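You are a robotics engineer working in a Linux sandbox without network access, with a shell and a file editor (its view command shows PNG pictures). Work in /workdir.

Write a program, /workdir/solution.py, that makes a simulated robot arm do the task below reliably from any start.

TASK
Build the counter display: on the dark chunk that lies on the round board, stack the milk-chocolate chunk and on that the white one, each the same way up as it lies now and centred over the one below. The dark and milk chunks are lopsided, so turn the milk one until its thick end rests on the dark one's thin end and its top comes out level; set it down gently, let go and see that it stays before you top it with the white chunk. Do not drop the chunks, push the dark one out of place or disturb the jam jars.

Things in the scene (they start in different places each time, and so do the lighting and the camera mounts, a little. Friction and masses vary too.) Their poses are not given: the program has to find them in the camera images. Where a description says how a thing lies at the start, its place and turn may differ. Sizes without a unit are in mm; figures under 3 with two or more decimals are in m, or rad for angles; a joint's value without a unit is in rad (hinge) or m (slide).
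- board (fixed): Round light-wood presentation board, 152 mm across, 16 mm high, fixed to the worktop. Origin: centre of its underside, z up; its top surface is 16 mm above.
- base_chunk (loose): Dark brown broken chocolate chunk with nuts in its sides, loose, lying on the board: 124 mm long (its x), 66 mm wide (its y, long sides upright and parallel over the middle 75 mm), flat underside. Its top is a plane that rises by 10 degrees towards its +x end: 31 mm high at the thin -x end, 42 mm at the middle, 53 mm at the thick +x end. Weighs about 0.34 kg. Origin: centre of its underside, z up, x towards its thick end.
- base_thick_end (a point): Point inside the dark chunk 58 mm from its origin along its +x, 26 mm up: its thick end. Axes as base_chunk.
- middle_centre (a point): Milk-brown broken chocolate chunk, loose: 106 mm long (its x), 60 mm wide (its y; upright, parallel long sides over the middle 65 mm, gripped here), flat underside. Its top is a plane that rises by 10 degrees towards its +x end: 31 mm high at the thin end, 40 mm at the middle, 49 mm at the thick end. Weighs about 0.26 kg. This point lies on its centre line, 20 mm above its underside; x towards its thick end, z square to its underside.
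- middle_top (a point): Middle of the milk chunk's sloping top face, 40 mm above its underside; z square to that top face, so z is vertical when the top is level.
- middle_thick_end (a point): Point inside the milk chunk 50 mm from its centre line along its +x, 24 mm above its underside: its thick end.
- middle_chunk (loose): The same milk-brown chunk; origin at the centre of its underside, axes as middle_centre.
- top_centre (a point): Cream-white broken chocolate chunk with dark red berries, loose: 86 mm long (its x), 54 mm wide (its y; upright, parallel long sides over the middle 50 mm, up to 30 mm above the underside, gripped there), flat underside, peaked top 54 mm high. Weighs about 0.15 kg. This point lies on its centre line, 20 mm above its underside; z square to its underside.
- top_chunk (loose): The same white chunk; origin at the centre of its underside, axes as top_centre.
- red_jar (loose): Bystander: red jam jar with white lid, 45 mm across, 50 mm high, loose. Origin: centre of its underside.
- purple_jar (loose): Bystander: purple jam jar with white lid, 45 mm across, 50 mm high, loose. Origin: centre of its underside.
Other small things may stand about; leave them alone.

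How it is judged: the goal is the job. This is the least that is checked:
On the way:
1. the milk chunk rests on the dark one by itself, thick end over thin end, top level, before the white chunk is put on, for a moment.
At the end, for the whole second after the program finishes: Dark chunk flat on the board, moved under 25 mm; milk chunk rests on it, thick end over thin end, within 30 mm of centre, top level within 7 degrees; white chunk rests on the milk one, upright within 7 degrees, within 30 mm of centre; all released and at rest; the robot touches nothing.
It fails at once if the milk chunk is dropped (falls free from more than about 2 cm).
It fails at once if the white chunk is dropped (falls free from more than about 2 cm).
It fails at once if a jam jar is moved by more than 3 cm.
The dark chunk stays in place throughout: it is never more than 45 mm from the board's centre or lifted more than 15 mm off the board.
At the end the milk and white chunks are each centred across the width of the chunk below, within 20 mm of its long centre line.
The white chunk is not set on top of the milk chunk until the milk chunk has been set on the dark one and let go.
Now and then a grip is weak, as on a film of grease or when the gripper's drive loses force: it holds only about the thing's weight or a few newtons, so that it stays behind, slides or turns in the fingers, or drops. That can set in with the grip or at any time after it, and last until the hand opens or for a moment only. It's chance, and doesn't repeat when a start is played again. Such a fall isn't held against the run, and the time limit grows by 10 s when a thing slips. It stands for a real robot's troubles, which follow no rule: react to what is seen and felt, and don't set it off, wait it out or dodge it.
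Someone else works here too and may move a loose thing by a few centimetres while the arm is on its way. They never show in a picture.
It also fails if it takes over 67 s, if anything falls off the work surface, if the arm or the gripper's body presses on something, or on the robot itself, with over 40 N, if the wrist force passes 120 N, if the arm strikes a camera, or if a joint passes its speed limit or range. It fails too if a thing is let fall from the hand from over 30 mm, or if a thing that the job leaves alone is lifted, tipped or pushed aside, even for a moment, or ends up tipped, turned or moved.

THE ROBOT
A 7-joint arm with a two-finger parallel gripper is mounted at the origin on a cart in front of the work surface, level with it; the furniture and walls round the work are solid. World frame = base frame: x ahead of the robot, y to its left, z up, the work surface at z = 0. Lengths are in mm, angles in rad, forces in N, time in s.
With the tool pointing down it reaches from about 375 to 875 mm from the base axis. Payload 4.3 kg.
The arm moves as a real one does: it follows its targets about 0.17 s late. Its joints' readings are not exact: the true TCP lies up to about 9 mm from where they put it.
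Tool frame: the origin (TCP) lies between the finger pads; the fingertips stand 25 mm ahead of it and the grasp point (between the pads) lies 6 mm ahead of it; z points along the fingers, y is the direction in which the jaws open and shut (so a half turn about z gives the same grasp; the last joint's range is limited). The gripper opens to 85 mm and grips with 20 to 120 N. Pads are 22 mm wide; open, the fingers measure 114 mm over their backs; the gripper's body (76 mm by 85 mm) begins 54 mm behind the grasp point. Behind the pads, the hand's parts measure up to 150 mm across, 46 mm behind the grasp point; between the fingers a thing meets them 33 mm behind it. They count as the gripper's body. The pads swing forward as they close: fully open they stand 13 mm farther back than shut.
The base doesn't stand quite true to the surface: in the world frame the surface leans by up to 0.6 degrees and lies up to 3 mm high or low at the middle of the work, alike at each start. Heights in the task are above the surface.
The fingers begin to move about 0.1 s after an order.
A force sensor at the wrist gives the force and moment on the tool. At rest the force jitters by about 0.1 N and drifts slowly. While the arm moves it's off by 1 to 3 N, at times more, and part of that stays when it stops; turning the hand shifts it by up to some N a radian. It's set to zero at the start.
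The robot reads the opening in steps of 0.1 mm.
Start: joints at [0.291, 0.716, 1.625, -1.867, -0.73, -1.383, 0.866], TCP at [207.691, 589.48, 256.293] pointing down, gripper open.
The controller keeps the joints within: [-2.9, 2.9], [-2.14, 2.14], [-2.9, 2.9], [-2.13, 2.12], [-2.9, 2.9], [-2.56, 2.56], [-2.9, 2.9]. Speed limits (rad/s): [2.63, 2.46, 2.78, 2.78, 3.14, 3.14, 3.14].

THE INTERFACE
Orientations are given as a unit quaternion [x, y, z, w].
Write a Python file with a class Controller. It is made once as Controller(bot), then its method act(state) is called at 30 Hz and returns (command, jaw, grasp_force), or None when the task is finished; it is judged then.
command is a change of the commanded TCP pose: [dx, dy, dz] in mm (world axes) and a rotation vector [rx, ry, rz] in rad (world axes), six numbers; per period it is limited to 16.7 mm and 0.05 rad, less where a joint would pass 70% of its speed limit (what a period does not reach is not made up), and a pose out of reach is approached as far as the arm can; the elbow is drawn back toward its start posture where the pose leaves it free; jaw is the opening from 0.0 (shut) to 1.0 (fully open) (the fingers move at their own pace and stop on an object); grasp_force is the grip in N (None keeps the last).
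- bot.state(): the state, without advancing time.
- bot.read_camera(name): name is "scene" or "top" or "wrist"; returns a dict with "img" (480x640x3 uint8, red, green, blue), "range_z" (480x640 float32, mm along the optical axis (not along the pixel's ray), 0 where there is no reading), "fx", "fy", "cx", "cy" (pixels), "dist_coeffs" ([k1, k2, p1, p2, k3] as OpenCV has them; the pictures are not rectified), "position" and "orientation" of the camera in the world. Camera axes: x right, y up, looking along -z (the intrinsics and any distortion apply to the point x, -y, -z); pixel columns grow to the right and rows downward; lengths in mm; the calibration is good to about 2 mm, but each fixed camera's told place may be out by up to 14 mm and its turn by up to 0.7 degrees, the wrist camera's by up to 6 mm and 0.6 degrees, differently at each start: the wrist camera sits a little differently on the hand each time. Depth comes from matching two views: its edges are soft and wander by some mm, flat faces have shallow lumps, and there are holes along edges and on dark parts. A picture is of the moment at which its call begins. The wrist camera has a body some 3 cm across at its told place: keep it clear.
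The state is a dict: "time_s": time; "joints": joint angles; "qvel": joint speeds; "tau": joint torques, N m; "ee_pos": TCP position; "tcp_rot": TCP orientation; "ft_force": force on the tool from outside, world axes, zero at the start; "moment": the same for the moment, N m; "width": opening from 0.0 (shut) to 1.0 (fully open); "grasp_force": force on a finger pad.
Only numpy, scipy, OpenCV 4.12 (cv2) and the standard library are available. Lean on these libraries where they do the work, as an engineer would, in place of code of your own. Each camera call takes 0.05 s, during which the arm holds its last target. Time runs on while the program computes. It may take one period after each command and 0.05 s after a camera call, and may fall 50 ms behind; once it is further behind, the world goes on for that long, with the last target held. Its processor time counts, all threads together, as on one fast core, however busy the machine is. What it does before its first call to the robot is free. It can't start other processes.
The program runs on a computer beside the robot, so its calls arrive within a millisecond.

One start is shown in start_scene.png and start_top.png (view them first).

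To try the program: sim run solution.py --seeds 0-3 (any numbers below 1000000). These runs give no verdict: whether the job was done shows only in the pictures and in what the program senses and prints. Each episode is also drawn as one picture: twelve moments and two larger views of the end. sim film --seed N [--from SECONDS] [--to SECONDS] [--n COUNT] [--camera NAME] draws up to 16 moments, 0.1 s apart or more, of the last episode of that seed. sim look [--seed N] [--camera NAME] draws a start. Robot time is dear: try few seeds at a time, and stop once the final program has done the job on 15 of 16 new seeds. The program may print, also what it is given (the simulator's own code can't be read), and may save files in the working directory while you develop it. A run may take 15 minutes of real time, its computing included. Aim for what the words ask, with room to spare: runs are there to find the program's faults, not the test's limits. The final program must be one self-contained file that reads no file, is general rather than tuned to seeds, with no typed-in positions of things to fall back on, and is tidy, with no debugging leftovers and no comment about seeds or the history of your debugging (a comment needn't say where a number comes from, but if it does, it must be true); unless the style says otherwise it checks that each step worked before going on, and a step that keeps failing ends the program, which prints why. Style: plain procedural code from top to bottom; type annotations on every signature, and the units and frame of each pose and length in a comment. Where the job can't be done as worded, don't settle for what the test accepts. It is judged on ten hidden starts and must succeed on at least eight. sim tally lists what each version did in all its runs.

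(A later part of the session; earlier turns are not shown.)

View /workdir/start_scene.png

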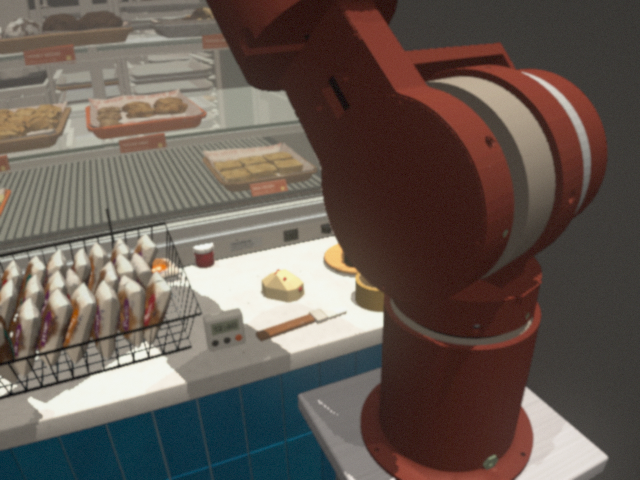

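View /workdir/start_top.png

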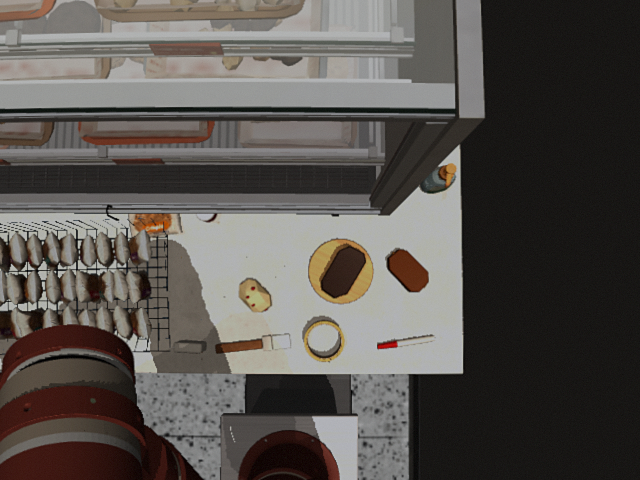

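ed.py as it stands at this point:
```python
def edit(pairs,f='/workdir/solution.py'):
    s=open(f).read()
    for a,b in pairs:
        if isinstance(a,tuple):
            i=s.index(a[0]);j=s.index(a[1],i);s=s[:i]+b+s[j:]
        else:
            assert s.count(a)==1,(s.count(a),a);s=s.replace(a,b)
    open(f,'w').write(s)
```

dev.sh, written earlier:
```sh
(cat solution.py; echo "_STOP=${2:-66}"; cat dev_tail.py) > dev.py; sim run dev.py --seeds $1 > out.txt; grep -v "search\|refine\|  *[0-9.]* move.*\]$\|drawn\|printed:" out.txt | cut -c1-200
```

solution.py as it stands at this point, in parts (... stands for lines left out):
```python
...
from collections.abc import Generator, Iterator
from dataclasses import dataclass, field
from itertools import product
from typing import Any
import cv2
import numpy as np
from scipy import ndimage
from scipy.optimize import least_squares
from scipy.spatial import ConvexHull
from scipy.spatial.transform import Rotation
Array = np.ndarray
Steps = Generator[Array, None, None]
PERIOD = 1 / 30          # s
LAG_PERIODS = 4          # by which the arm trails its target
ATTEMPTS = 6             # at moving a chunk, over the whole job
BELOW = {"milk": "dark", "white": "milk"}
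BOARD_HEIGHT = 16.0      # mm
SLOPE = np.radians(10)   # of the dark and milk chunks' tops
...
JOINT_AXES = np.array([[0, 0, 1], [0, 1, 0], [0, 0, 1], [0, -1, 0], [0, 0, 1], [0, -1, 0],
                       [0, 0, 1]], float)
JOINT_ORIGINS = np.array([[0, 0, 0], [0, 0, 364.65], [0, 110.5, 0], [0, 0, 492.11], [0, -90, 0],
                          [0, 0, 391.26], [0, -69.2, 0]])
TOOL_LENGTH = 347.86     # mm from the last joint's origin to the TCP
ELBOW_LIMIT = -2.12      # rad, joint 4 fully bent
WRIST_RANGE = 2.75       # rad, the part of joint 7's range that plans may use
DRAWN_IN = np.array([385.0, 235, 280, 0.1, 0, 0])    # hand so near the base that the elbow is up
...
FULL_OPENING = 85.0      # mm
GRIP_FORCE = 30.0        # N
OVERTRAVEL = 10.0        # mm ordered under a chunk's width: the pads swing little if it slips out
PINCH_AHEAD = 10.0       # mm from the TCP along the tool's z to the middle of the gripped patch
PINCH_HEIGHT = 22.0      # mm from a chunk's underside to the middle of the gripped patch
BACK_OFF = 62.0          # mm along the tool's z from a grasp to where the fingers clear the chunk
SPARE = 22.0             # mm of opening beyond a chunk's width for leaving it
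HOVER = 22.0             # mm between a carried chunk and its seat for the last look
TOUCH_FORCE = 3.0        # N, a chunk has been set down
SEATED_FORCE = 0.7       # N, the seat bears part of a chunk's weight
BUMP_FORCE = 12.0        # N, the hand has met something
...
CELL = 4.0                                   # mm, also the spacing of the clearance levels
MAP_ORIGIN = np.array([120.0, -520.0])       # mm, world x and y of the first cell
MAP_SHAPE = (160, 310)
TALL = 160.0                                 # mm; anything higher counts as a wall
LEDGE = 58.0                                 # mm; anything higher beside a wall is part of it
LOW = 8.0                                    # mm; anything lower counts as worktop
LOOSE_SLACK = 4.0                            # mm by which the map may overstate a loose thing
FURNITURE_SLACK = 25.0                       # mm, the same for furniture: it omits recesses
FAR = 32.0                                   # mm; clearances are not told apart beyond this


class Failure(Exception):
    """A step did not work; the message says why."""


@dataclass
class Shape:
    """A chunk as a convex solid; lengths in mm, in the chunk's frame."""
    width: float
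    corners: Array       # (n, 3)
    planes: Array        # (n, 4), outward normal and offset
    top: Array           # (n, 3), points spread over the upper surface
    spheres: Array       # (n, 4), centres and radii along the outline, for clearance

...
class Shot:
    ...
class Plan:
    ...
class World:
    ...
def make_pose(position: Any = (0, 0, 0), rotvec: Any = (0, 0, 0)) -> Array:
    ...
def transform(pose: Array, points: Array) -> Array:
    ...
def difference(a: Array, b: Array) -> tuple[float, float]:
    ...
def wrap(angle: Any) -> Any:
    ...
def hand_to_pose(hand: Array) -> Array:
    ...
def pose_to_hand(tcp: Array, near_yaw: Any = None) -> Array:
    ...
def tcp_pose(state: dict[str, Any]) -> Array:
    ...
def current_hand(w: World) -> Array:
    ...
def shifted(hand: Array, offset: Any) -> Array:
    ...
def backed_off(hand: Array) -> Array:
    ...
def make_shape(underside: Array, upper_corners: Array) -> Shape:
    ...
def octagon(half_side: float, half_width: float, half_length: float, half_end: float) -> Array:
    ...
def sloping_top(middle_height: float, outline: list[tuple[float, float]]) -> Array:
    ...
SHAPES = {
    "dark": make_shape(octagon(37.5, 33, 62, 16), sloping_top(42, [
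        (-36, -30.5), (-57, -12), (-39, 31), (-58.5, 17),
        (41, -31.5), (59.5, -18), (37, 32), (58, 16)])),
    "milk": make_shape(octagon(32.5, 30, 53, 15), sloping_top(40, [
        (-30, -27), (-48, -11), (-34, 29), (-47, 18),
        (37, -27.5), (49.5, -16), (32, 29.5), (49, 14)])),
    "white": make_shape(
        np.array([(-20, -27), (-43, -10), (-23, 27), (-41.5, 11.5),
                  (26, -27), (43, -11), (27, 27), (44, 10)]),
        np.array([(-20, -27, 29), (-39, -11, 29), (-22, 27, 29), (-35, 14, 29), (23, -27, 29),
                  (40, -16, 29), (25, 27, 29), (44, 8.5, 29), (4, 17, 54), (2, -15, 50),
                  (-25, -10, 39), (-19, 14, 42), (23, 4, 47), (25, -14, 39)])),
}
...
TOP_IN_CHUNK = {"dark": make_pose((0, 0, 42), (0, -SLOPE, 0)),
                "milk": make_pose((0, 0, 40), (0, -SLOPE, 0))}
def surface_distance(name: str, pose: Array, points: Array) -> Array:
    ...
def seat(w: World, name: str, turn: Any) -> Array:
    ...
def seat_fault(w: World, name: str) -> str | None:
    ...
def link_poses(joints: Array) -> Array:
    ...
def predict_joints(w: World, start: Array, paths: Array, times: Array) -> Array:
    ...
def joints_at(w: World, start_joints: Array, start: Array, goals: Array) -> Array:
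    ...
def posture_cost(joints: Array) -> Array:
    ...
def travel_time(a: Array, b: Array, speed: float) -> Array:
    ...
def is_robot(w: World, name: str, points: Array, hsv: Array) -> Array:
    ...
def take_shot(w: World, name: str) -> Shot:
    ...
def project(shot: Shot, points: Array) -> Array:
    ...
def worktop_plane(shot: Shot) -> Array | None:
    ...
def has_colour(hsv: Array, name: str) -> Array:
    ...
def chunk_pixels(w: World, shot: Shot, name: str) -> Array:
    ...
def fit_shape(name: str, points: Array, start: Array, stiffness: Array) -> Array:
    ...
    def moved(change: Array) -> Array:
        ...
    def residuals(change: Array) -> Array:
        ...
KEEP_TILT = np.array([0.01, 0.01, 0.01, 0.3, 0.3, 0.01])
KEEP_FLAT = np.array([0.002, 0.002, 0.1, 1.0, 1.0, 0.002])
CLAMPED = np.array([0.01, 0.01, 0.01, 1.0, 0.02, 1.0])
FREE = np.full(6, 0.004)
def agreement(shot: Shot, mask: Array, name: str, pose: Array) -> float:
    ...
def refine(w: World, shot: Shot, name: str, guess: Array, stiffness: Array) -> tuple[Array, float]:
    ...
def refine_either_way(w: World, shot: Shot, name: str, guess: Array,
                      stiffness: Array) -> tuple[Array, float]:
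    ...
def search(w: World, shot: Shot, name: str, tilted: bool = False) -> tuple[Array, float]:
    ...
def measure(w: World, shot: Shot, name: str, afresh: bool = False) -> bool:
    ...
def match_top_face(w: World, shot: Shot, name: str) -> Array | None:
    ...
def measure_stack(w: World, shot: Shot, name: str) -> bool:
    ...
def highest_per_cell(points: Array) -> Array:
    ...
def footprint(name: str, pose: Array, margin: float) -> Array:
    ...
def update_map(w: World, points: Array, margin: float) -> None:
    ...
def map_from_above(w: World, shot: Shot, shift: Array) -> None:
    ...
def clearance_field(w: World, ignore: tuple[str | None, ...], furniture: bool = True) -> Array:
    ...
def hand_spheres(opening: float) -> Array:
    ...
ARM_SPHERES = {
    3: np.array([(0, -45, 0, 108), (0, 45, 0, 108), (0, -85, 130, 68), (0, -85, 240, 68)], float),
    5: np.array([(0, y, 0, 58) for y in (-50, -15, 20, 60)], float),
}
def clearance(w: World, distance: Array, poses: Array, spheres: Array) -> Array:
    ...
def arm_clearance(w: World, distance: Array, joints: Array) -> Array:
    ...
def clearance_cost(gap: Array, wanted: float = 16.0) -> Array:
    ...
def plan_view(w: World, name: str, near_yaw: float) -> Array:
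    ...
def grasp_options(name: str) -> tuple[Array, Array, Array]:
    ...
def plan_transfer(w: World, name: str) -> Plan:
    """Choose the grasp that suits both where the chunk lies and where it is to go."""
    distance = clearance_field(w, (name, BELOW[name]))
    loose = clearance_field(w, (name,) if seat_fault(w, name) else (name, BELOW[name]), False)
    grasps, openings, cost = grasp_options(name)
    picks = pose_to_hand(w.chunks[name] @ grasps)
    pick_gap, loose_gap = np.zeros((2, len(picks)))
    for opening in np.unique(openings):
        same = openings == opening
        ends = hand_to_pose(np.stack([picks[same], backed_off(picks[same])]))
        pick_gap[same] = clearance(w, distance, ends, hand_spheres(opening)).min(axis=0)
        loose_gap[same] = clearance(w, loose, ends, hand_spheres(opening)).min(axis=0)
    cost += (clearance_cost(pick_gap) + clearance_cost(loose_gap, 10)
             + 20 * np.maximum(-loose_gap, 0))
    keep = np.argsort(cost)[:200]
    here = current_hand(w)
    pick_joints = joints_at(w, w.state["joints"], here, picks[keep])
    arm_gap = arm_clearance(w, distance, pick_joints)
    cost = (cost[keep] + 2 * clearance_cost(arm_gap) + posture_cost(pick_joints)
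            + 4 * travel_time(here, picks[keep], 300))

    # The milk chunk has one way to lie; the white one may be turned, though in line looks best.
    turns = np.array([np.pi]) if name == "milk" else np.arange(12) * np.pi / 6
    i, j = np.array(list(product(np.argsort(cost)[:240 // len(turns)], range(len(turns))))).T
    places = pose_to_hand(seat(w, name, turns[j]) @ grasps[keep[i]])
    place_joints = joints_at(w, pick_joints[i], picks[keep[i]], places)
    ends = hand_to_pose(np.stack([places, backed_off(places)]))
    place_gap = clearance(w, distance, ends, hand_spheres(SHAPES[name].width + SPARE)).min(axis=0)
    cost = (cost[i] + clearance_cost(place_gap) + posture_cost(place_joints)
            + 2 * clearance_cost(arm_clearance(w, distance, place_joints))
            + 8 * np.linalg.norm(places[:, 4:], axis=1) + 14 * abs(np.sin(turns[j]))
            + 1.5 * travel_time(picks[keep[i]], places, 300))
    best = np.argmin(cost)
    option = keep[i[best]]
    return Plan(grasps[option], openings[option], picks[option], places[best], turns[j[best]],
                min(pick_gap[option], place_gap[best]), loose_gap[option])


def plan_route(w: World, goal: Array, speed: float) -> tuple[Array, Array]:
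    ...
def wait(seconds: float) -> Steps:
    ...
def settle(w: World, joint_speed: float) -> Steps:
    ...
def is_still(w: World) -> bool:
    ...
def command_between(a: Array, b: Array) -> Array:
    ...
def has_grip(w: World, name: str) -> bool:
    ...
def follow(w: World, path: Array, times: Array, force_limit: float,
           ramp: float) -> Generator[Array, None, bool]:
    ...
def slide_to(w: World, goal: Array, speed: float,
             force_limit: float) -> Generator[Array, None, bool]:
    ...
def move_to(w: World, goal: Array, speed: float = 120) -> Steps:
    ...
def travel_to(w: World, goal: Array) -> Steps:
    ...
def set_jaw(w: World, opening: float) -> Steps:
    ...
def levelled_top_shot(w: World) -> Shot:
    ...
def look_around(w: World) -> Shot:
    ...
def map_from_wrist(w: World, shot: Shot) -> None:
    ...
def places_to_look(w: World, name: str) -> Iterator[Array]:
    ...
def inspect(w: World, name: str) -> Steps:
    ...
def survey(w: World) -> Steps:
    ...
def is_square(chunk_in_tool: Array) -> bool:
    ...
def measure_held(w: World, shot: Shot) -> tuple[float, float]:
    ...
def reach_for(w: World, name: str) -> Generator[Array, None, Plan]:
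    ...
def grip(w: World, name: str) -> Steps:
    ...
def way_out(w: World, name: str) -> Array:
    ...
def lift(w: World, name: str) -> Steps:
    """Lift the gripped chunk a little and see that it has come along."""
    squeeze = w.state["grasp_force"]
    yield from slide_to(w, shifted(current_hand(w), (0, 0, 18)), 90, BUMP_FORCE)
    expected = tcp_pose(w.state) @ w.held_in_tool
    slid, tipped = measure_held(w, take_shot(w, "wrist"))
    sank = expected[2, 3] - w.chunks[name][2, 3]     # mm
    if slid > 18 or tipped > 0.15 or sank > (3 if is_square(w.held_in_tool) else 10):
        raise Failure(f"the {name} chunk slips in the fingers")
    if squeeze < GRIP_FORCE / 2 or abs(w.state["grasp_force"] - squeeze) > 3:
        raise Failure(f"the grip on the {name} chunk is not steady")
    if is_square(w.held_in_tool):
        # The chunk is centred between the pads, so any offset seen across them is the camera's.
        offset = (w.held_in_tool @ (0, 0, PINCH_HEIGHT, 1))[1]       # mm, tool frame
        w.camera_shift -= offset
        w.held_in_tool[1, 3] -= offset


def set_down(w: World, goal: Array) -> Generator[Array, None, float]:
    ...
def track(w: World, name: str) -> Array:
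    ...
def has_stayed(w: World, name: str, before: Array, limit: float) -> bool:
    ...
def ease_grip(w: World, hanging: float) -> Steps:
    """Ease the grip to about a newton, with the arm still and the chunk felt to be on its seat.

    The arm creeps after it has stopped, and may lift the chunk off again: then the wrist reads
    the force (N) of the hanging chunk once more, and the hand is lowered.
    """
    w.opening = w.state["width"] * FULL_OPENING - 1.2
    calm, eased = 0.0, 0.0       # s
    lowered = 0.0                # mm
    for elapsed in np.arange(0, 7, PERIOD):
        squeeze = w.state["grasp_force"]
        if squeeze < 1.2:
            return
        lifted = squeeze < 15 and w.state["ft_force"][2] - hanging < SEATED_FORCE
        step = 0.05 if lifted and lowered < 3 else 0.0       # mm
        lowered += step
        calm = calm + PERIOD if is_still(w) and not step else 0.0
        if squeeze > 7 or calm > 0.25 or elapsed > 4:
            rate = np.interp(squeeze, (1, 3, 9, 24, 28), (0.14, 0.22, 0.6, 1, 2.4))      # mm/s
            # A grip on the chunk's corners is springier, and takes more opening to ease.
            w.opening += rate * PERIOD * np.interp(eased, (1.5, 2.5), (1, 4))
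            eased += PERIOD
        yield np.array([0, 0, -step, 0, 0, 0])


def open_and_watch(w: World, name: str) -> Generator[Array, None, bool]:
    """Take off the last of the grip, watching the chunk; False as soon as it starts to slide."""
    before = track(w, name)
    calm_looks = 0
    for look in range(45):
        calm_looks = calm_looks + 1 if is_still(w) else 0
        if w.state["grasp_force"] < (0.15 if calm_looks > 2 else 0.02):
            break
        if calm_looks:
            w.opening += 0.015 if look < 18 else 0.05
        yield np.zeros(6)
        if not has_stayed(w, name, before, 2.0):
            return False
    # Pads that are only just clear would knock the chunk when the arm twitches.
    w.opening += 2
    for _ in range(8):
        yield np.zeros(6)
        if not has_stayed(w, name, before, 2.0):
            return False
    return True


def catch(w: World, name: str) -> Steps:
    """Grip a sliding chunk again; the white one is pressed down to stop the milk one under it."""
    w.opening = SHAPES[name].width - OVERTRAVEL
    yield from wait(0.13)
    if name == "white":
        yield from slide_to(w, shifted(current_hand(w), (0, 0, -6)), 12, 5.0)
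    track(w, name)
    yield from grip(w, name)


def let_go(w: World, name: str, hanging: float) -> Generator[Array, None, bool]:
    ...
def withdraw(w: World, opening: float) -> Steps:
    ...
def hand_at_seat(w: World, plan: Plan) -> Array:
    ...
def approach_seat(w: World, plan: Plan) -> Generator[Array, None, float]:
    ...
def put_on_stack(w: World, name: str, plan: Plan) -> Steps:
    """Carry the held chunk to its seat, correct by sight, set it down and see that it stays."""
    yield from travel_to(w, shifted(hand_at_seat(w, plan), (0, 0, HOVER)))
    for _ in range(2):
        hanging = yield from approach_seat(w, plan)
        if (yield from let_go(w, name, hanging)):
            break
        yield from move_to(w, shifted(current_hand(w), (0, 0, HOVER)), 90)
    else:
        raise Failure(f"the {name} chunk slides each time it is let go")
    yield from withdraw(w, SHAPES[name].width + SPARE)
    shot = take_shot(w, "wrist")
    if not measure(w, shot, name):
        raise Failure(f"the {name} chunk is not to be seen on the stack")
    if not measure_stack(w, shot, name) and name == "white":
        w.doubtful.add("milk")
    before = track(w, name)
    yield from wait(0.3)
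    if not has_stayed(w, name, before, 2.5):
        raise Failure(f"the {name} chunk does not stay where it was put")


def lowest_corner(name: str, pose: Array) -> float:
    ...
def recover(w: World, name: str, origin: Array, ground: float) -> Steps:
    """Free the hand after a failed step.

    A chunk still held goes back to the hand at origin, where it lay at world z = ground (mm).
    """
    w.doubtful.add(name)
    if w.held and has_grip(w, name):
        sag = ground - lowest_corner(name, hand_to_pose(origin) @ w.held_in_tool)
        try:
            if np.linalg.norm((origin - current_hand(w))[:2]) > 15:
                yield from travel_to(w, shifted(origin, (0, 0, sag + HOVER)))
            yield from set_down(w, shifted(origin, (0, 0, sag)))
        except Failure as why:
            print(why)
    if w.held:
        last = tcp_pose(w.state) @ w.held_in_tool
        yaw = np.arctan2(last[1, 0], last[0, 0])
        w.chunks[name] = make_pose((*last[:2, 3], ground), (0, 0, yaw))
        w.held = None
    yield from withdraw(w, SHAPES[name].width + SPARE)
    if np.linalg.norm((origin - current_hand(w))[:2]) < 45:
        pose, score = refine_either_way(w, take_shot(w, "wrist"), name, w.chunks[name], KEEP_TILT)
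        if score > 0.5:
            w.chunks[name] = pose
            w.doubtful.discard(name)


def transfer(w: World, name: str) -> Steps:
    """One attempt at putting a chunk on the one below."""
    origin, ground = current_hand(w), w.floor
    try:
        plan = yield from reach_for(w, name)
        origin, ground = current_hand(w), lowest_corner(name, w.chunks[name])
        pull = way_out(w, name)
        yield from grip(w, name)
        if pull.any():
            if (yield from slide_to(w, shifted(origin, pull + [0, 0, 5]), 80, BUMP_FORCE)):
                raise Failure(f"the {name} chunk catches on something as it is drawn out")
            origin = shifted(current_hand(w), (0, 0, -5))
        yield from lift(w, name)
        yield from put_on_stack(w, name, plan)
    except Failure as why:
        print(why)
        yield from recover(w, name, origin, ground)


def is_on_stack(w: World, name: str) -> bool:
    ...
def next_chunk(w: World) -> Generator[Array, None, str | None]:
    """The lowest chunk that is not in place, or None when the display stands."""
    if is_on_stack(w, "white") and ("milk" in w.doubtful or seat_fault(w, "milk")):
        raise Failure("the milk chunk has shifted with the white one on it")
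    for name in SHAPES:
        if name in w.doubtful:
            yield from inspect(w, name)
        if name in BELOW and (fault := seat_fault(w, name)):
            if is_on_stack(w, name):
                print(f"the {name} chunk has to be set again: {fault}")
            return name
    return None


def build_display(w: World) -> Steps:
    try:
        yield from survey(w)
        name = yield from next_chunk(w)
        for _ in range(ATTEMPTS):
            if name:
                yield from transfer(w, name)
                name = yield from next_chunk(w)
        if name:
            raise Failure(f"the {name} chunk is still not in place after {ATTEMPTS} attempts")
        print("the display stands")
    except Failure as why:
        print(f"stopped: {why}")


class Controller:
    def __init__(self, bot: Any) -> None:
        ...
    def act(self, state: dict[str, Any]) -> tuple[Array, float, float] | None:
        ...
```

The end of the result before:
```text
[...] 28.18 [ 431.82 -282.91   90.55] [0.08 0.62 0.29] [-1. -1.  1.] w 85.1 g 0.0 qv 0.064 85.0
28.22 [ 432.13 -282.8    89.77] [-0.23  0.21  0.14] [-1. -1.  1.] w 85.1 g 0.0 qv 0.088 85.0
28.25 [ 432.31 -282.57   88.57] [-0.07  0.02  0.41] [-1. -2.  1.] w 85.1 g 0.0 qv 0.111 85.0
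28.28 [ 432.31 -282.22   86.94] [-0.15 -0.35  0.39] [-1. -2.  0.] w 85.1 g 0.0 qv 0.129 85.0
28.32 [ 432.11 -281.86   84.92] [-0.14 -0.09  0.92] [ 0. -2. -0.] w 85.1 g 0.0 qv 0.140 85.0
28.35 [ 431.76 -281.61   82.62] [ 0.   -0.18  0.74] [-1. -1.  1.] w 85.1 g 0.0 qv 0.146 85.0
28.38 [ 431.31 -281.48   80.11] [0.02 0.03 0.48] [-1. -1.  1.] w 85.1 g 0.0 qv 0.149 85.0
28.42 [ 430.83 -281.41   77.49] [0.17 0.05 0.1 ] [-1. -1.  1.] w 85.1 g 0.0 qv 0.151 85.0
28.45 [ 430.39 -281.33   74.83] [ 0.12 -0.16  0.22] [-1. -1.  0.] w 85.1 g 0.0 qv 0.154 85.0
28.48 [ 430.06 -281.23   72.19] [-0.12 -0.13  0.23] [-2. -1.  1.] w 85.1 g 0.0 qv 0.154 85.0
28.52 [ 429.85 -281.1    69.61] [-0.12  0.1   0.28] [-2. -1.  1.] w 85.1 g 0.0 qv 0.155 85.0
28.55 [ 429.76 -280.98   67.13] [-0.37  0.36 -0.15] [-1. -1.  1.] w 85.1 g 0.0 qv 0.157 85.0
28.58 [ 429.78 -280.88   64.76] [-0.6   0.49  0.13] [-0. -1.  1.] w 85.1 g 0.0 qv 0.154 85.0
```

```bash
cd /workdir && sim film --seed 103 --from 44.4 --to 47.15 --n 12 --camera wrist
```

```text
picture: /workdir/pics/part_16_103.png
```

View /workdir/pics/part_16_103.png

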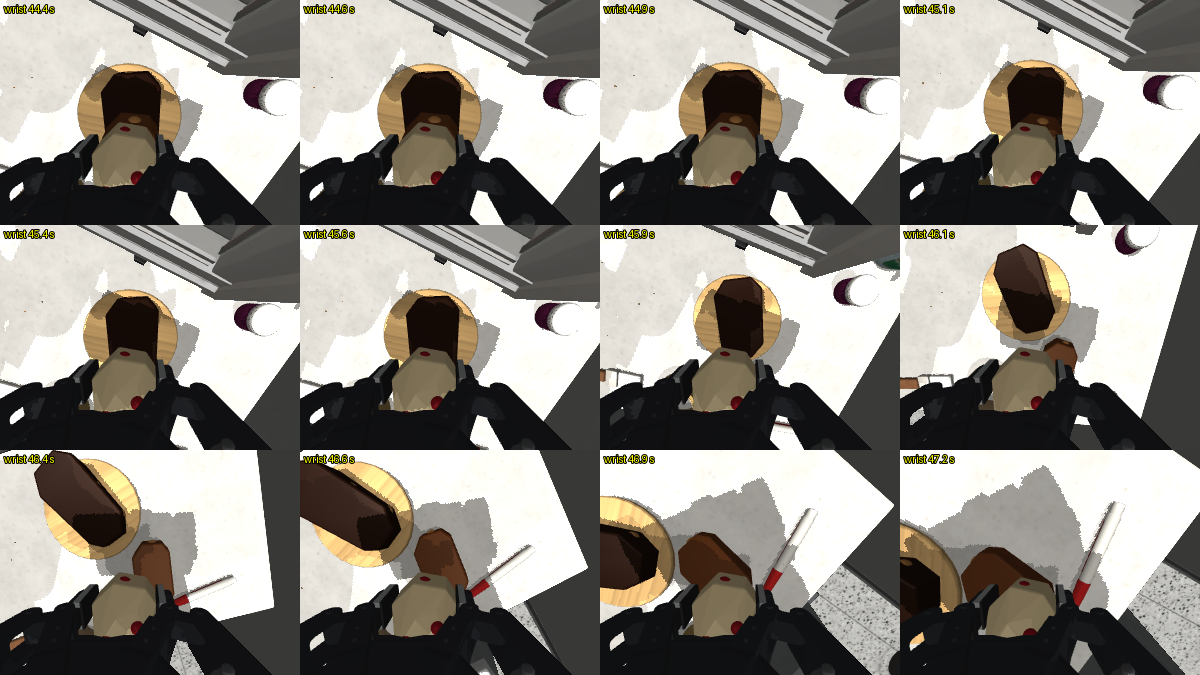

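```bash
cd /workdir && cat > e.py <<'EOF'
from ed import edit
edit([
('''    """A step did not work; the message says why."""
''','''    """A step did not work; the message says why."""


class Stop(Exception):
    """The job cannot go on; the message says why."""
'''),
('''    # The milk chunk has one way to lie; the white one may be turned, though in line looks best.
''','''    # The milk chunk has one way to lie. The white one is best set crosswise: one pad then stands
    # downhill of it, and stops the stack if it starts to slide while the fingers open.
'''),
("14 * abs(np.sin(turns[j]))","16 * np.cos(turns[j]) ** 2"),
('''    squeeze = w.state["grasp_force"]
    yield from slide_to(w, shifted(current_hand(w), (0, 0, 18))''','''    yield from slide_to(w, shifted(current_hand(w), (0, 0, 18))'''),
('''    if squeeze < GRIP_FORCE / 2 or abs(w.state["grasp_force"] - squeeze) > 3:
        raise Failure(f"the grip on the {name} chunk is not steady")''','''    if w.state["grasp_force"] < GRIP_FORCE / 2:
        raise Failure(f"the grip on the {name} chunk is weak")'''),
(('''    calm_looks = 0
''','def catch('),'''    for look in range(45):
        if w.state["grasp_force"] < 0.02:
            break
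        if is_still(w):
            w.opening += 0.015 if look < 18 else 0.05
        yield np.zeros(6)
        if not has_stayed(w, name, before, 2.2):
            return False
    # Get the pads clear of the arm's twitches, and pause while they can still act as a stop.
    for step in [0.05, 0.2, 0.4, 0.5] + [0] * 6 + [1, 3] + [0] * 5:      # mm per look
        w.opening += step
        yield np.zeros(6)
        if not has_stayed(w, name, before, 2.2):
            return False
    return True


'''),
('''            break
        yield from move_to(w, shifted(current_hand(w), (0, 0, HOVER)), 90)
''','''            break
        if name == "white":     # lifting it off would send the milk chunk down the slope
            raise Stop("the stack slides each time the white chunk is let go")
        yield from move_to(w, shifted(current_hand(w), (0, 0, HOVER)), 90)
'''),
('raise Failure("the milk chunk has shifted','raise Stop("the milk chunk has shifted'),
('''            raise Failure(f"the {name} chunk is still not''','''            raise Stop(f"the {name} chunk is still not'''),
('''    except Failure as why:
        print(f"stopped''','''    except (Failure, Stop) as why:
        print(f"stopped'''),
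])
EOF
python3 e.py; awk 'length>100{print FILENAME": "FNR": "length}' solution.py;  sh dev.sh 3,103,106,111,114 | grep -v "PLAN milk\|seat milk"; sim tally | tail -2
```

```text
seed 3: ran (49.73 s, 2.01 s of it while the program computed)
  peaks (forces smoothed over 0.04 s; joint_speed as a share of its limit): {'wrist_N': 36.53, 'joint_speed': 0.56}; upsets: ['middle_chunk was moved 25 mm at 4.3 s']
     10.7   held [ 7.   0.7 29.9] yaw -180.0 tilt 9.5 [0.77 0.  ] w 59.5 F [ 0.17  0.17 -2.47] 33
     13.8   held [ 7.   0.1 29.9] yaw -180.0 tilt 9.5 [0.12 0.  ] w 59.5 F [-0.03 -0.77 -2.61] 33
     13.8   stack dark True [ 1.1  -6.57  0.83] 0.008
     19.6   eased 1.9 down 0.0 support 3.21
     23.8   stack dark True [ 0.01 -0.   -0.05] 0.012
     24.2 PLAN white [557.98 124.31  29.98   0.85   0.38  -0.33] [489.81 -73.32 126.83   1.31   0.49  -0.12] open 72 gap 5.8 10.3 g [-20.8   0.   30.8] yaw 0.0 tilt 28.6 turn 4.71
     26.2 PLAN white [572.62 110.62  31.13   0.73   0.33  -0.37] [485.67 -79.88 126.85   0.81   0.37  -0.33] open 81 gap -3.2 19.7 g [-28.2   2.3  30.8] yaw -28.6 tilt 28.6 turn 4.71
    the map leaves the hand 3 mm too little room; feeling the way
     33.2   held [ 9.2 -3.3 41.8] yaw -32.5 tilt 31.0 [9.03 0.04] w 54.7 F [ 0.7  -0.12 -1.02] 30
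     35.4   held [ 9.2 -3.3 41.8] yaw -32.4 tilt 30.9 [0.05 0.  ] w 54.6 F [ 0.29  0.17 -1.38] 30
     35.4   stack dark True [-0.58  1.21 -0.69] 0.008
     35.4   stack milk True [-2.9   0.78  0.16] 0.016
     42.9   eased 4.6 down -1.4 support 1.73
     48.0   stack dark True [ 0.   -0.   -0.03] 0.008
     48.0   stack milk True [-0.97  0.26 -0.13] 0.02
     48.4   seat white [-1.7  0.6 -0.4] yaw -89.6 tilt 0.2
    the display stands
     48.4 END d/r219099.pkl shift -0.7
seed 103: ran (43.89 s, 1.82 s of it while the program computed)
  peaks (forces smoothed over 0.04 s; joint_speed as a share of its limit): {'wrist_N': 30.38, 'joint_speed': 0.56}; upsets: ['middle_chunk was moved 18 mm at 3.2 s']
     11.2   held [ 0.9  5.2 30.1] yaw -0.0 tilt 0.1 [5.41 0.  ] w 59.3 F [-1.23 -0.34 -1.53] 33
     13.7   held [ 0.7 -0.1 30.2] yaw -0.0 tilt 0.2 [0.21 0.  ] w 59.3 F [-1.08  0.52 -1.95] 33
     13.7   stack dark True [-0.25  0.99 -1.05] 0.008
     20.3   eased 3.3 down -1.85 support 4.2
     23.6   stack dark True [-0.02 -0.01  0.11] 0.008
     24.0 PLAN white [ 377.28 -230.53   25.2    -1.48    0.      0.  ] [ 501.44 -153.11  124.62   -1.15    0.     -0.  ] open 72 gap 11.3 11.3 g [ 0.  0. 32.] yaw 180.0 tilt 0.0 turn 4.71
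     25.7 PLAN white [ 380.54 -228.22   26.97   -1.1     0.     -0.  ] [ 501.44 -153.11  124.62   -1.15    0.     -0.  ] open 72 gap 10.8 10.8 g [ 0.  0. 32.] yaw 0.0 tilt 0.0 turn 1.57
     29.6   held [ 0.2 -1.  31.6] yaw -0.0 tilt 0.3 [1.07 0.01] w 53.2 F [-1.22 -0.13 -1.19] 32
     31.6   held [ 0.1 -0.  31.6] yaw -0.0 tilt 0.4 [0.03 0.  ] w 53.2 F [-1.5  -0.09 -1.36] 32
     31.6   stack dark True [ 0.33 -0.95  0.56] 0.008
     31.6   stack milk True [1.83 0.81 0.09] 0.02
     38.6   eased 3.2 down -2.2 support 3.24
     42.1   stack dark True [0.84 0.39 0.49] 0.008
     42.1   stack milk True [-0.91 -0.41 -0.39] 0.02
     42.5   seat white [-1.7  0.3 -0.3] yaw 89.5 tilt 0.4
    the display stands
     42.5 END d/r219087.pkl shift -4.2
seed 106: ran (53.53 s, 2.16 s of it while the program computed)
  peaks (forces smoothed over 0.04 s; joint_speed as a share of its limit): {'wrist_N': 38.79, 'joint_speed': 0.56}
    the milk chunk does not sit in the fingers as it should
     15.4   held [ 2.   1.3 35.8] yaw -180.0 tilt 4.7 [4.31 0.  ] w 59.0 F [ 1.44 -1.42  3.42] 41
     20.6   held [ 4.3  1.3 31.8] yaw -180.0 tilt 4.6 [1.78 0.  ] w 59.5 F [ 0.44 -0.13 -2.4 ] 33
     22.8   held [ 4.4 -0.1 31.8] yaw 180.0 tilt 4.6 [0.12 0.  ] w 59.5 F [ 1.7  -1.73 -2.03] 33
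     22.8   stack dark True [-2.55 -5.44  1.56] 0.008
     28.9   eased 3.3 down -2.0 support 5.6
     32.5   stack dark True [-0.06  0.02  0.38] 0.008
     32.9 PLAN white [550.21  50.38  27.02  -0.79  -0.13  -0.13] [ 540.66 -129.93  128.28    1.2     0.17   -0.06] open 84 gap 14.7 28.0 g [-9.8  0.  31.8] yaw 0.0 tilt 10.3 turn 4.71
     34.9 PLAN white [545.89  53.73  31.78  -1.02  -0.15  -0.09] [ 537.73 -137.37  128.28    1.2     0.17   -0.06] open 84 gap 5.3 32.0 g [-17.8   0.   31.8] yaw 0.0 tilt 10.3 turn 4.71
     40.2   held [12.3  0.9 33.8] yaw -0.0 tilt 10.4 [0.94 0.  ] w 53.1 F [ 1.   -1.66 -0.43] 32
     42.9   held [12.3 -0.  33.9] yaw -0.0 tilt 10.5 [0.1 0. ] w 53.1 F [ 0.01  0.07 -1.16] 32
     42.9   stack dark True [ 0.04 -0.02 -0.28] 0.007
     42.9   stack milk True [-0.97  5.76 -1.42] 0.018
     47.5   eased 1.7 down 0.0 support 3.77
     51.8   stack dark True [ 0.04 -0.02 -0.27] 0.008
     51.8   stack milk True [-1.29 -0.57  0.44] 0.016
     52.2   seat white [-0.2 -0.3 -0.3] yaw -89.6 tilt 0.9
    the display stands
     52.2 END d/r219120.pkl shift -2.2
seed 111: ran (42.63 s, 1.81 s of it while the program computed)
  peaks (forces smoothed over 0.04 s; joint_speed as a share of its limit): {'wrist_N': 19.81, 'joint_speed': 0.56}
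     10.7   held [-15.4   3.5  32.5] yaw -0.0 tilt 0.2 [3.76 0.  ] w 59.3 F [-0.75 -0.99 -1.57] 33
     13.1   held [-15.3  -0.   32.5] yaw -0.0 tilt 0.1 [0.08 0.  ] w 59.3 F [-1.02  0.24 -2.26] 33
     13.1   stack dark True [-3.62 -1.61 -1.27] 0.008
     16.6   eased 0.9 down -0.05 support 0.85
     20.6   stack dark True [-0.04 -0.03  0.28] 0.008
     21.0 PLAN white [391.11 154.63  27.3   -1.59   0.18  -0.  ] [ 469.33 -109.95  125.34   -0.89    0.14    0.12] open 84 gap 16.8 16.8 g [-1.8  0.  31.8] yaw 180.0 tilt 10.3 turn 4.71
     22.8 PLAN white [389.61 150.96  31.81  -1.72   0.18  -0.03] [ 474.35 -116.18  125.34   -0.89    0.14    0.12] open 84 gap 14.0 14.0 g [-9.8  0.  31.8] yaw 180.0 tilt 10.3 turn 4.71
     27.0   held [-6.1 -1.2 33.1] yaw 180.0 tilt 10.2 [2.27 0.  ] w 53.1 F [-1.7  -0.16 -0.58] 32
     29.4   held [-6.   0.1 33.1] yaw 180.0 tilt 10.2 [0.09 0.  ] w 53.1 F [-0.9  -0.86 -0.72] 32
     29.4   stack dark True [-0.03 -0.03  0.24] 0.012
     29.4   stack milk True [ 3.59  0.32 -0.36] 0.019
     36.7   eased 3.3 down -0.9 support 0.91
     40.9   stack dark True [ 0.6  -0.8   0.15] 0.008
     40.9   stack milk True [ 0.15  1.41 -0.2 ] 0.024
     41.3   seat white [0.1 2.1 0.1] yaw -88.4 tilt 1.3
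    the display stands
     41.3 END d/r219089.pkl shift -2.3
seed 114: ran (44.08 s, 1.86 s of it while the program computed)
  peaks (forces smoothed over 0.04 s; joint_speed as a share of its limit): {'wrist_N': 27.61, 'joint_speed': 0.56}
     11.8   held [ 4.8  0.1 31.5] yaw 180.0 tilt 0.2 [0.73 0.  ] w 59.5 F [-0.06 -0.51 -2.43] 33
     14.1   held [ 4.8 -0.  31.5] yaw 180.0 tilt 0.1 [0.06 0.  ] w 59.5 F [-1.32 -0.68 -3.55] 33
     14.1   stack dark True [-1.7  -3.25  0.46] 0.008
     19.6   eased 2.5 down -1.85 support 4.05
    the milk chunk is sliding; catching it
     22.6   eased 1.2 down 0.0 support 1.51
     26.0   stack dark True [ 0.16 -0.99 -0.15] 0.012
     26.4 PLAN white [ 415.33 -324.58   20.42    1.33   -0.      0.  ] [ 499.87 -224.86  118.52    1.7    -0.      0.  ] open 84 gap 27.3 27.3 g [ 0.  0. 32.] yaw 180.0 tilt 0.0 turn 1.57
     28.1 PLAN white [ 410.25 -334.34   21.12    1.1     0.      0.  ] [ 499.87 -224.86  118.52    1.7    -0.      0.  ] open 84 gap 22.9 27.0 g [ 0.  0. 32.] yaw 0.0 tilt 0.0 turn 4.71
     32.3   held [-0.4  1.2 31.3] yaw -0.0 tilt 0.4 [1.25 0.01] w 53.3 F [ 0.15 -0.26 -1.14] 32
     34.0   held [-0.7  0.2 36.7] yaw 0.0 tilt 0.7 [5.38 0.02] w 52.9 F [-0.04  0.51 -1.83] 40
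    the white chunk has slid 5 mm in the fingers; allowing for it
     34.0   stack dark True [ 0.03  0.   -0.16] 0.008
     34.0   stack milk True [-1.52  3.83 -0.4 ] 0.024
     38.0   eased 1.4 down 0.0 support 3.56
     42.3   stack dark True [ 0.  0. -0.] 0.008
     42.3   stack milk True [-0.99 -0.13 -0.36] 0.018
     42.7   seat white [-0.2 -1.   0.3] yaw -91.0 tilt 0.2
    the display stands
     42.7 END d/r219165.pkl shift -1.3
5 run
version 22, dev.py: 5 runs, on seeds 3,103,106,111,114; peak wrist force 39 N, highest fall 0 mm, largest shift of a thing to be left alone 0 mm
The program as it stands hasn't run.
```

```bash
cd /workdir && cp dev_tail.py dev_tail0.py && cat >> dev_tail.py <<'EOF'
_C2=Controller
class Controller(_C2):
    t0=None
    def act(s,st):
        r=_C2.act(s,st)
        if s.t0 is None and s.world.held==_DROP: s.t0=st['time_s']
        if r and s.t0 and _AT<st['time_s']-s.t0<_AT+0.2: r=(r[0],(SHAPES[_DROP].width+6)/85,r[2])
        return r
_DROP='milk';_AT=2.0
EOF
sh dev.sh 100,109 | grep -v "seat milk"; sed -i "s/_DROP='milk';_AT=2.0/_DROP='white';_AT=2.0/" dev_tail.py; cp out.txt o1.txt; sh dev.sh 105,112 | grep -v "seat milk\|PLAN milk"; grep drawn o1.txt out.txt; cp dev_tail.py dev_tail_drop.py; cp dev_tail0.py dev_tail.py
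```

```text
seed 100: stopped at 12.19 s: the force at the wrist passed 120 N (12.19 s, 1.26 s of it while the program computed)
  peaks (forces smoothed over 0.04 s; joint_speed as a share of its limit): {'wrist_N': 153.41, 'joint_speed': 0.56}
      2.3 PLAN milk [ 483.78 -307.92   31.01    1.37    0.     -0.  ] [ 497.05 -110.61   86.15   -0.05   -0.01   -0.18] open 85 gap 13.2 13.2 g [15.  0. 32.] yaw 180.0 tilt 0.0 turn 3.14
      4.7 PLAN milk [ 487.62 -283.05   27.85    1.37    0.     -0.  ] [509.97 -99.09  85.63   0.06   0.01  -0.18] open 85 gap 32.0 32.0 g [ 3.  0. 32.] yaw 180.0 tilt 0.0 turn 3.14
      6.1 PLAN milk [ 486.96 -285.2    26.64    1.32   -0.      0.  ] [509.97 -99.09  85.63   0.06   0.01  -0.18] open 85 gap 32.0 32.0 g [ 3.  0. 32.] yaw 180.0 tilt 0.0 turn 3.14
     10.4   held [ 4.4  0.3 31.2] yaw 180.0 tilt 0.1 [1.07 0.  ] w 59.4 F [ 0.13 -0.05 -2.08] 33
seed 109: ran (48.38 s, 1.99 s of it while the program computed)
  peaks (forces smoothed over 0.04 s; joint_speed as a share of its limit): {'wrist_N': 53.52, 'joint_speed': 0.56}
      2.3 PLAN milk [ 489.5  -306.42   30.43    1.65   -0.      0.  ] [535.77  35.1   87.9   -0.07  -0.01  -0.17] open 85 gap 22.5 32.0 g [ 3.  0. 32.] yaw 180.0 tilt 0.0 turn 3.14
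      4.2 PLAN milk [ 504.66 -293.87   28.12    1.65   -0.      0.  ] [550.9   47.64  87.1   -0.07  -0.01  -0.18] open 85 gap 19.4 32.0 g [ 3.  0. 32.] yaw 180.0 tilt 0.0 turn 3.14
      6.6 PLAN milk [ 499.45 -285.59   25.75    1.92    0.     -0.  ] [550.9   47.64  87.1   -0.07  -0.01  -0.18] open 85 gap 19.4 32.0 g [ 3.  0. 32.] yaw 180.0 tilt 0.0 turn 3.14
    the milk chunk does not sit in the fingers as it should
     13.5 PLAN milk [ 502.16 -283.44   25.34    1.92    0.      0.  ] [550.9   47.64  87.1   -0.07  -0.01  -0.18] open 85 gap 19.4 32.0 g [ 3.  0. 32.] yaw 180.0 tilt 0.0 turn 3.14
     16.8   held [ 3.5  6.1 32.3] yaw -180.0 tilt 0.0 [6.13 0.  ] w 59.3 F [ 0.5  -0.52 -1.42] 33
     19.3   held [ 3.2 -0.2 32.3] yaw -180.0 tilt 0.0 [0.38 0.  ] w 59.3 F [ 1.1   0.56 -2.4 ] 33
     19.3   stack dark True [-6.55 -3.55  1.07] 0.011
     25.3   eased 3.1 down -1.95 support 4.77
     28.7   stack dark True [-0.02  0.    0.12] 0.012
     29.1 PLAN white [416.75 159.56  26.84   1.02   0.     0.  ] [546.85  44.41 127.94   1.49  -0.01   0.  ] open 84 gap 15.0 23.8 g [ 0.  0. 32.] yaw 0.0 tilt 0.0 turn 4.71
     30.9 PLAN white [411.82 163.61  31.48   0.88   0.    -0.  ] [546.85  44.41 127.94   1.49  -0.01   0.  ] open 84 gap 15.0 20.7 g [ 0.  0. 32.] yaw 0.0 tilt 0.0 turn 4.71
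     35.0   held [ 0.2  1.1 31.6] yaw 0.0 tilt 0.1 [1.14 0.  ] w 53.1 F [ 0.26  0.43 -1.42] 32
     37.2   held [ 0.2 -0.1 31.6] yaw 0.0 tilt 0.2 [0.08 0.  ] w 53.1 F [ 0.01 -0.14 -1.69] 32
     37.2   stack dark True [-0.    0.    0.01] 0.008
     37.2   stack milk True [-4.36  8.36 -1.48] 0.018
     42.4   eased 1.7 down -0.1 support 0.01
     46.6   stack dark True [-0.02  0.    0.12] 0.008
     46.6   stack milk True [-0.   -0.   -0.28] 0.02
     47.0   seat white [ 0.1  0.9 -0.1] yaw -91.4 tilt 0.8
    the display stands
     47.0 END d/r219269.pkl shift -7.2
2 run
seed 105: ran (49.81 s, 2.77 s of it while the program computed)
  peaks (forces smoothed over 0.04 s; joint_speed as a share of its limit): {'wrist_N': 39.64, 'joint_speed': 0.56}; upsets: ['middle_chunk was moved 29 mm at 3.5 s']
     10.2   held [-2.2  7.4 31.1] yaw -0.0 tilt 0.0 [7.46 0.  ] w 59.3 F [ 1.1  -2.15 -2.28] 33
     12.9   held [-2.3 -0.2 31.1] yaw -0.0 tilt 0.0 [0.17 0.  ] w 59.3 F [-1.99 -1.63 -3.02] 33
     12.9   stack dark True [-4.47  3.38 -0.78] 0.008
     16.3   eased 1.0 down 0.0 support 1.17
     19.5   stack dark True [ 0.13 -0.99  0.09] 0.012
     19.9 PLAN white [ 483.79 -264.28   27.66   -2.86    0.     -0.  ] [461.26 -77.21 126.09  -1.41  -0.01   0.  ] open 84 gap 32.0 32.0 g [ 0.  0. 32.] yaw 180.0 tilt 0.0 turn 4.71
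     21.8 PLAN white [ 484.1  -267.18   26.89   -3.02    0.      0.  ] [461.26 -77.21 126.09  -1.41  -0.01   0.  ] open 84 gap 32.0 32.0 g [ 0.  0. 32.] yaw 180.0 tilt 0.0 turn 4.71
     25.5   held [-0.5 -1.3 31.2] yaw 180.0 tilt 0.1 [1.45 0.  ] w 53.1 F [-1.66 -1.47 -1.  ] 32
    the white chunk slipped out of the fingers
     28.9 PLAN white [ 448.42 -108.37   25.45   -1.68    0.5    -0.06] [ 464.74 -105.68  125.01   -1.66    0.49   -0.04] open 85 gap -11.5 -11.5 g [-28.6   1.2  30.8] yaw 165.7 tilt 28.6 turn 4.71
     30.1 PLAN white [ 448.98 -208.8    29.06   -0.73    0.      0.  ] [461.26 -77.21 126.09  -1.41  -0.01   0.  ] open 84 gap 14.4 14.4 g [ 0.  0. 32.] yaw 180.0 tilt 0.0 turn 4.71
     32.0 PLAN white [ 433.63 -236.77   27.39   -1.01   -0.     -0.  ] [461.26 -77.21 126.09  -1.41  -0.01   0.  ] open 84 gap 32.0 32.0 g [ 0.  0. 32.] yaw 0.0 tilt 0.0 turn 1.57
     36.3   held [ 0.6  0.6 31. ] yaw -0.0 tilt 0.2 [0.59 0.01] w 53.1 F [ 1.12 -2.45 -0.94] 32
     38.0   held [ 0.7  0.1 31. ] yaw -0.0 tilt 0.3 [0.12 0.  ] w 53.1 F [-0.12 -2.87 -1.79] 32
     38.0   stack dark True [ 1.92 -0.72  1.32] 0.008
     38.0   stack milk True [ 3.28 -1.49 -0.68] 0.02
     44.9   eased 3.2 down -1.75 support 3.72
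     48.1   stack dark True [ 1.14 -0.84  0.06] 0.008
     48.1   stack milk True [-1.15  0.82 -0.05] 0.016
     48.5   seat white [-1.5  1.2 -0.1] yaw 89.6 tilt 0.8
    the display stands
     48.5 END d/r219352.pkl shift -6.7
seed 112: ran (55.08 s, 2.73 s of it while the program computed)
  peaks (forces smoothed over 0.04 s; joint_speed as a share of its limit): {'wrist_N': 33.57, 'joint_speed': 0.56}
     10.5   held [-2.3  5.7 31.1] yaw -0.0 tilt 0.0 [5.74 0.  ] w 59.3 F [ 0.32 -0.41 -2.18] 33
     13.6   held [-2.1 -0.3 31.1] yaw -0.0 tilt 0.0 [0.38 0.  ] w 59.3 F [-0.05 -0.2  -2.85] 33
     13.6   stack dark True [-7.87  7.8  -0.51] 0.012
     17.1   eased 1.0 down -0.05 support 1.45
     20.7   stack dark True [-0.7  -0.71  0.01] 0.007
     21.1 PLAN white [ 563.59 -258.18   29.03    2.87   -0.05   -0.17] [497.44 -78.46 126.22   0.79  -0.13   0.14] open 84 gap 16.2 22.8 g [ 9.8  0.  31.8] yaw 0.0 tilt 10.3 turn 4.71
     23.5 PLAN white [ 558.49 -258.61   25.97    0.02    0.     -0.18] [489.26 -86.66 126.29   0.79   0.13  -0.12] open 84 gap 28.0 32.0 g [-1.8  0.  31.8] yaw 0.0 tilt 10.3 turn 4.71
     31.2   held [-4.3 -0.8 31.9] yaw -0.0 tilt 10.4 [0.83 0.  ] w 53.1 F [ 0.41 -0.38 -0.87] 32
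    the white chunk slipped out of the fingers
     34.4 PLAN white [ 454.8  -162.79   26.99    0.73   -0.     -0.  ] [ 473.58 -102.39  126.57    1.04    0.      0.01] open 85 gap 6.1 6.1 g [-24.   0.  32.] yaw 14.3 tilt 0.0 turn 4.71
     35.6 PLAN white [ 489.11 -267.11   27.02   -0.45    0.     -0.  ] [490.53 -85.39 126.44   0.79   0.     0.01] open 84 gap 32.0 32.0 g [ 0.  0. 32.] yaw 180.0 tilt 0.0 turn 1.57
    the white chunk lies 8 mm from where it was seen
     38.0 PLAN white [ 482.37 -271.36   26.95   -0.28    0.      0.  ] [490.53 -85.39 126.44   0.79   0.     0.01] open 84 gap 32.0 32.0 g [ 0.  0. 32.] yaw 0.0 tilt 0.0 turn 4.71
     42.3   held [ 1.2  0.1 31.6] yaw 0.0 tilt 0.2 [0.16 0.  ] w 53.1 F [ 0.36 -0.55 -1.13] 32
     44.0   held [ 1.1  0.  31.6] yaw 0.0 tilt 0.1 [0.05 0.  ] w 53.1 F [ 0.1   0.17 -1.93] 32
     44.0   stack dark True [-0.79  0.78  0.51] 0.008
     44.0   stack milk True [ 7.06  1.42 -0.54] 0.02
     49.7   eased 2.1 down 0.0 support 0.38
     53.3   stack dark True [-0.02 -1.39  0.29] 0.008
     53.3   stack milk True [-0.71  0.71 -0.09] 0.02
     53.7   seat white [-0.7  0.5 -0. ] yaw -90.0 tilt 0.8
    the display stands
     53.7 END d/r219357.pkl shift -5.0
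2 run
o1.txt:seed 100 drawn, picture: /workdir/pics/film_59_100.png
o1.txt:seed 109 drawn, picture: /workdir/pics/film_59_109.png
out.txt:seed 105 drawn, picture: /workdir/pics/film_61_105.png
out.txt:seed 112 drawn, picture: /workdir/pics/film_61_112.png
```

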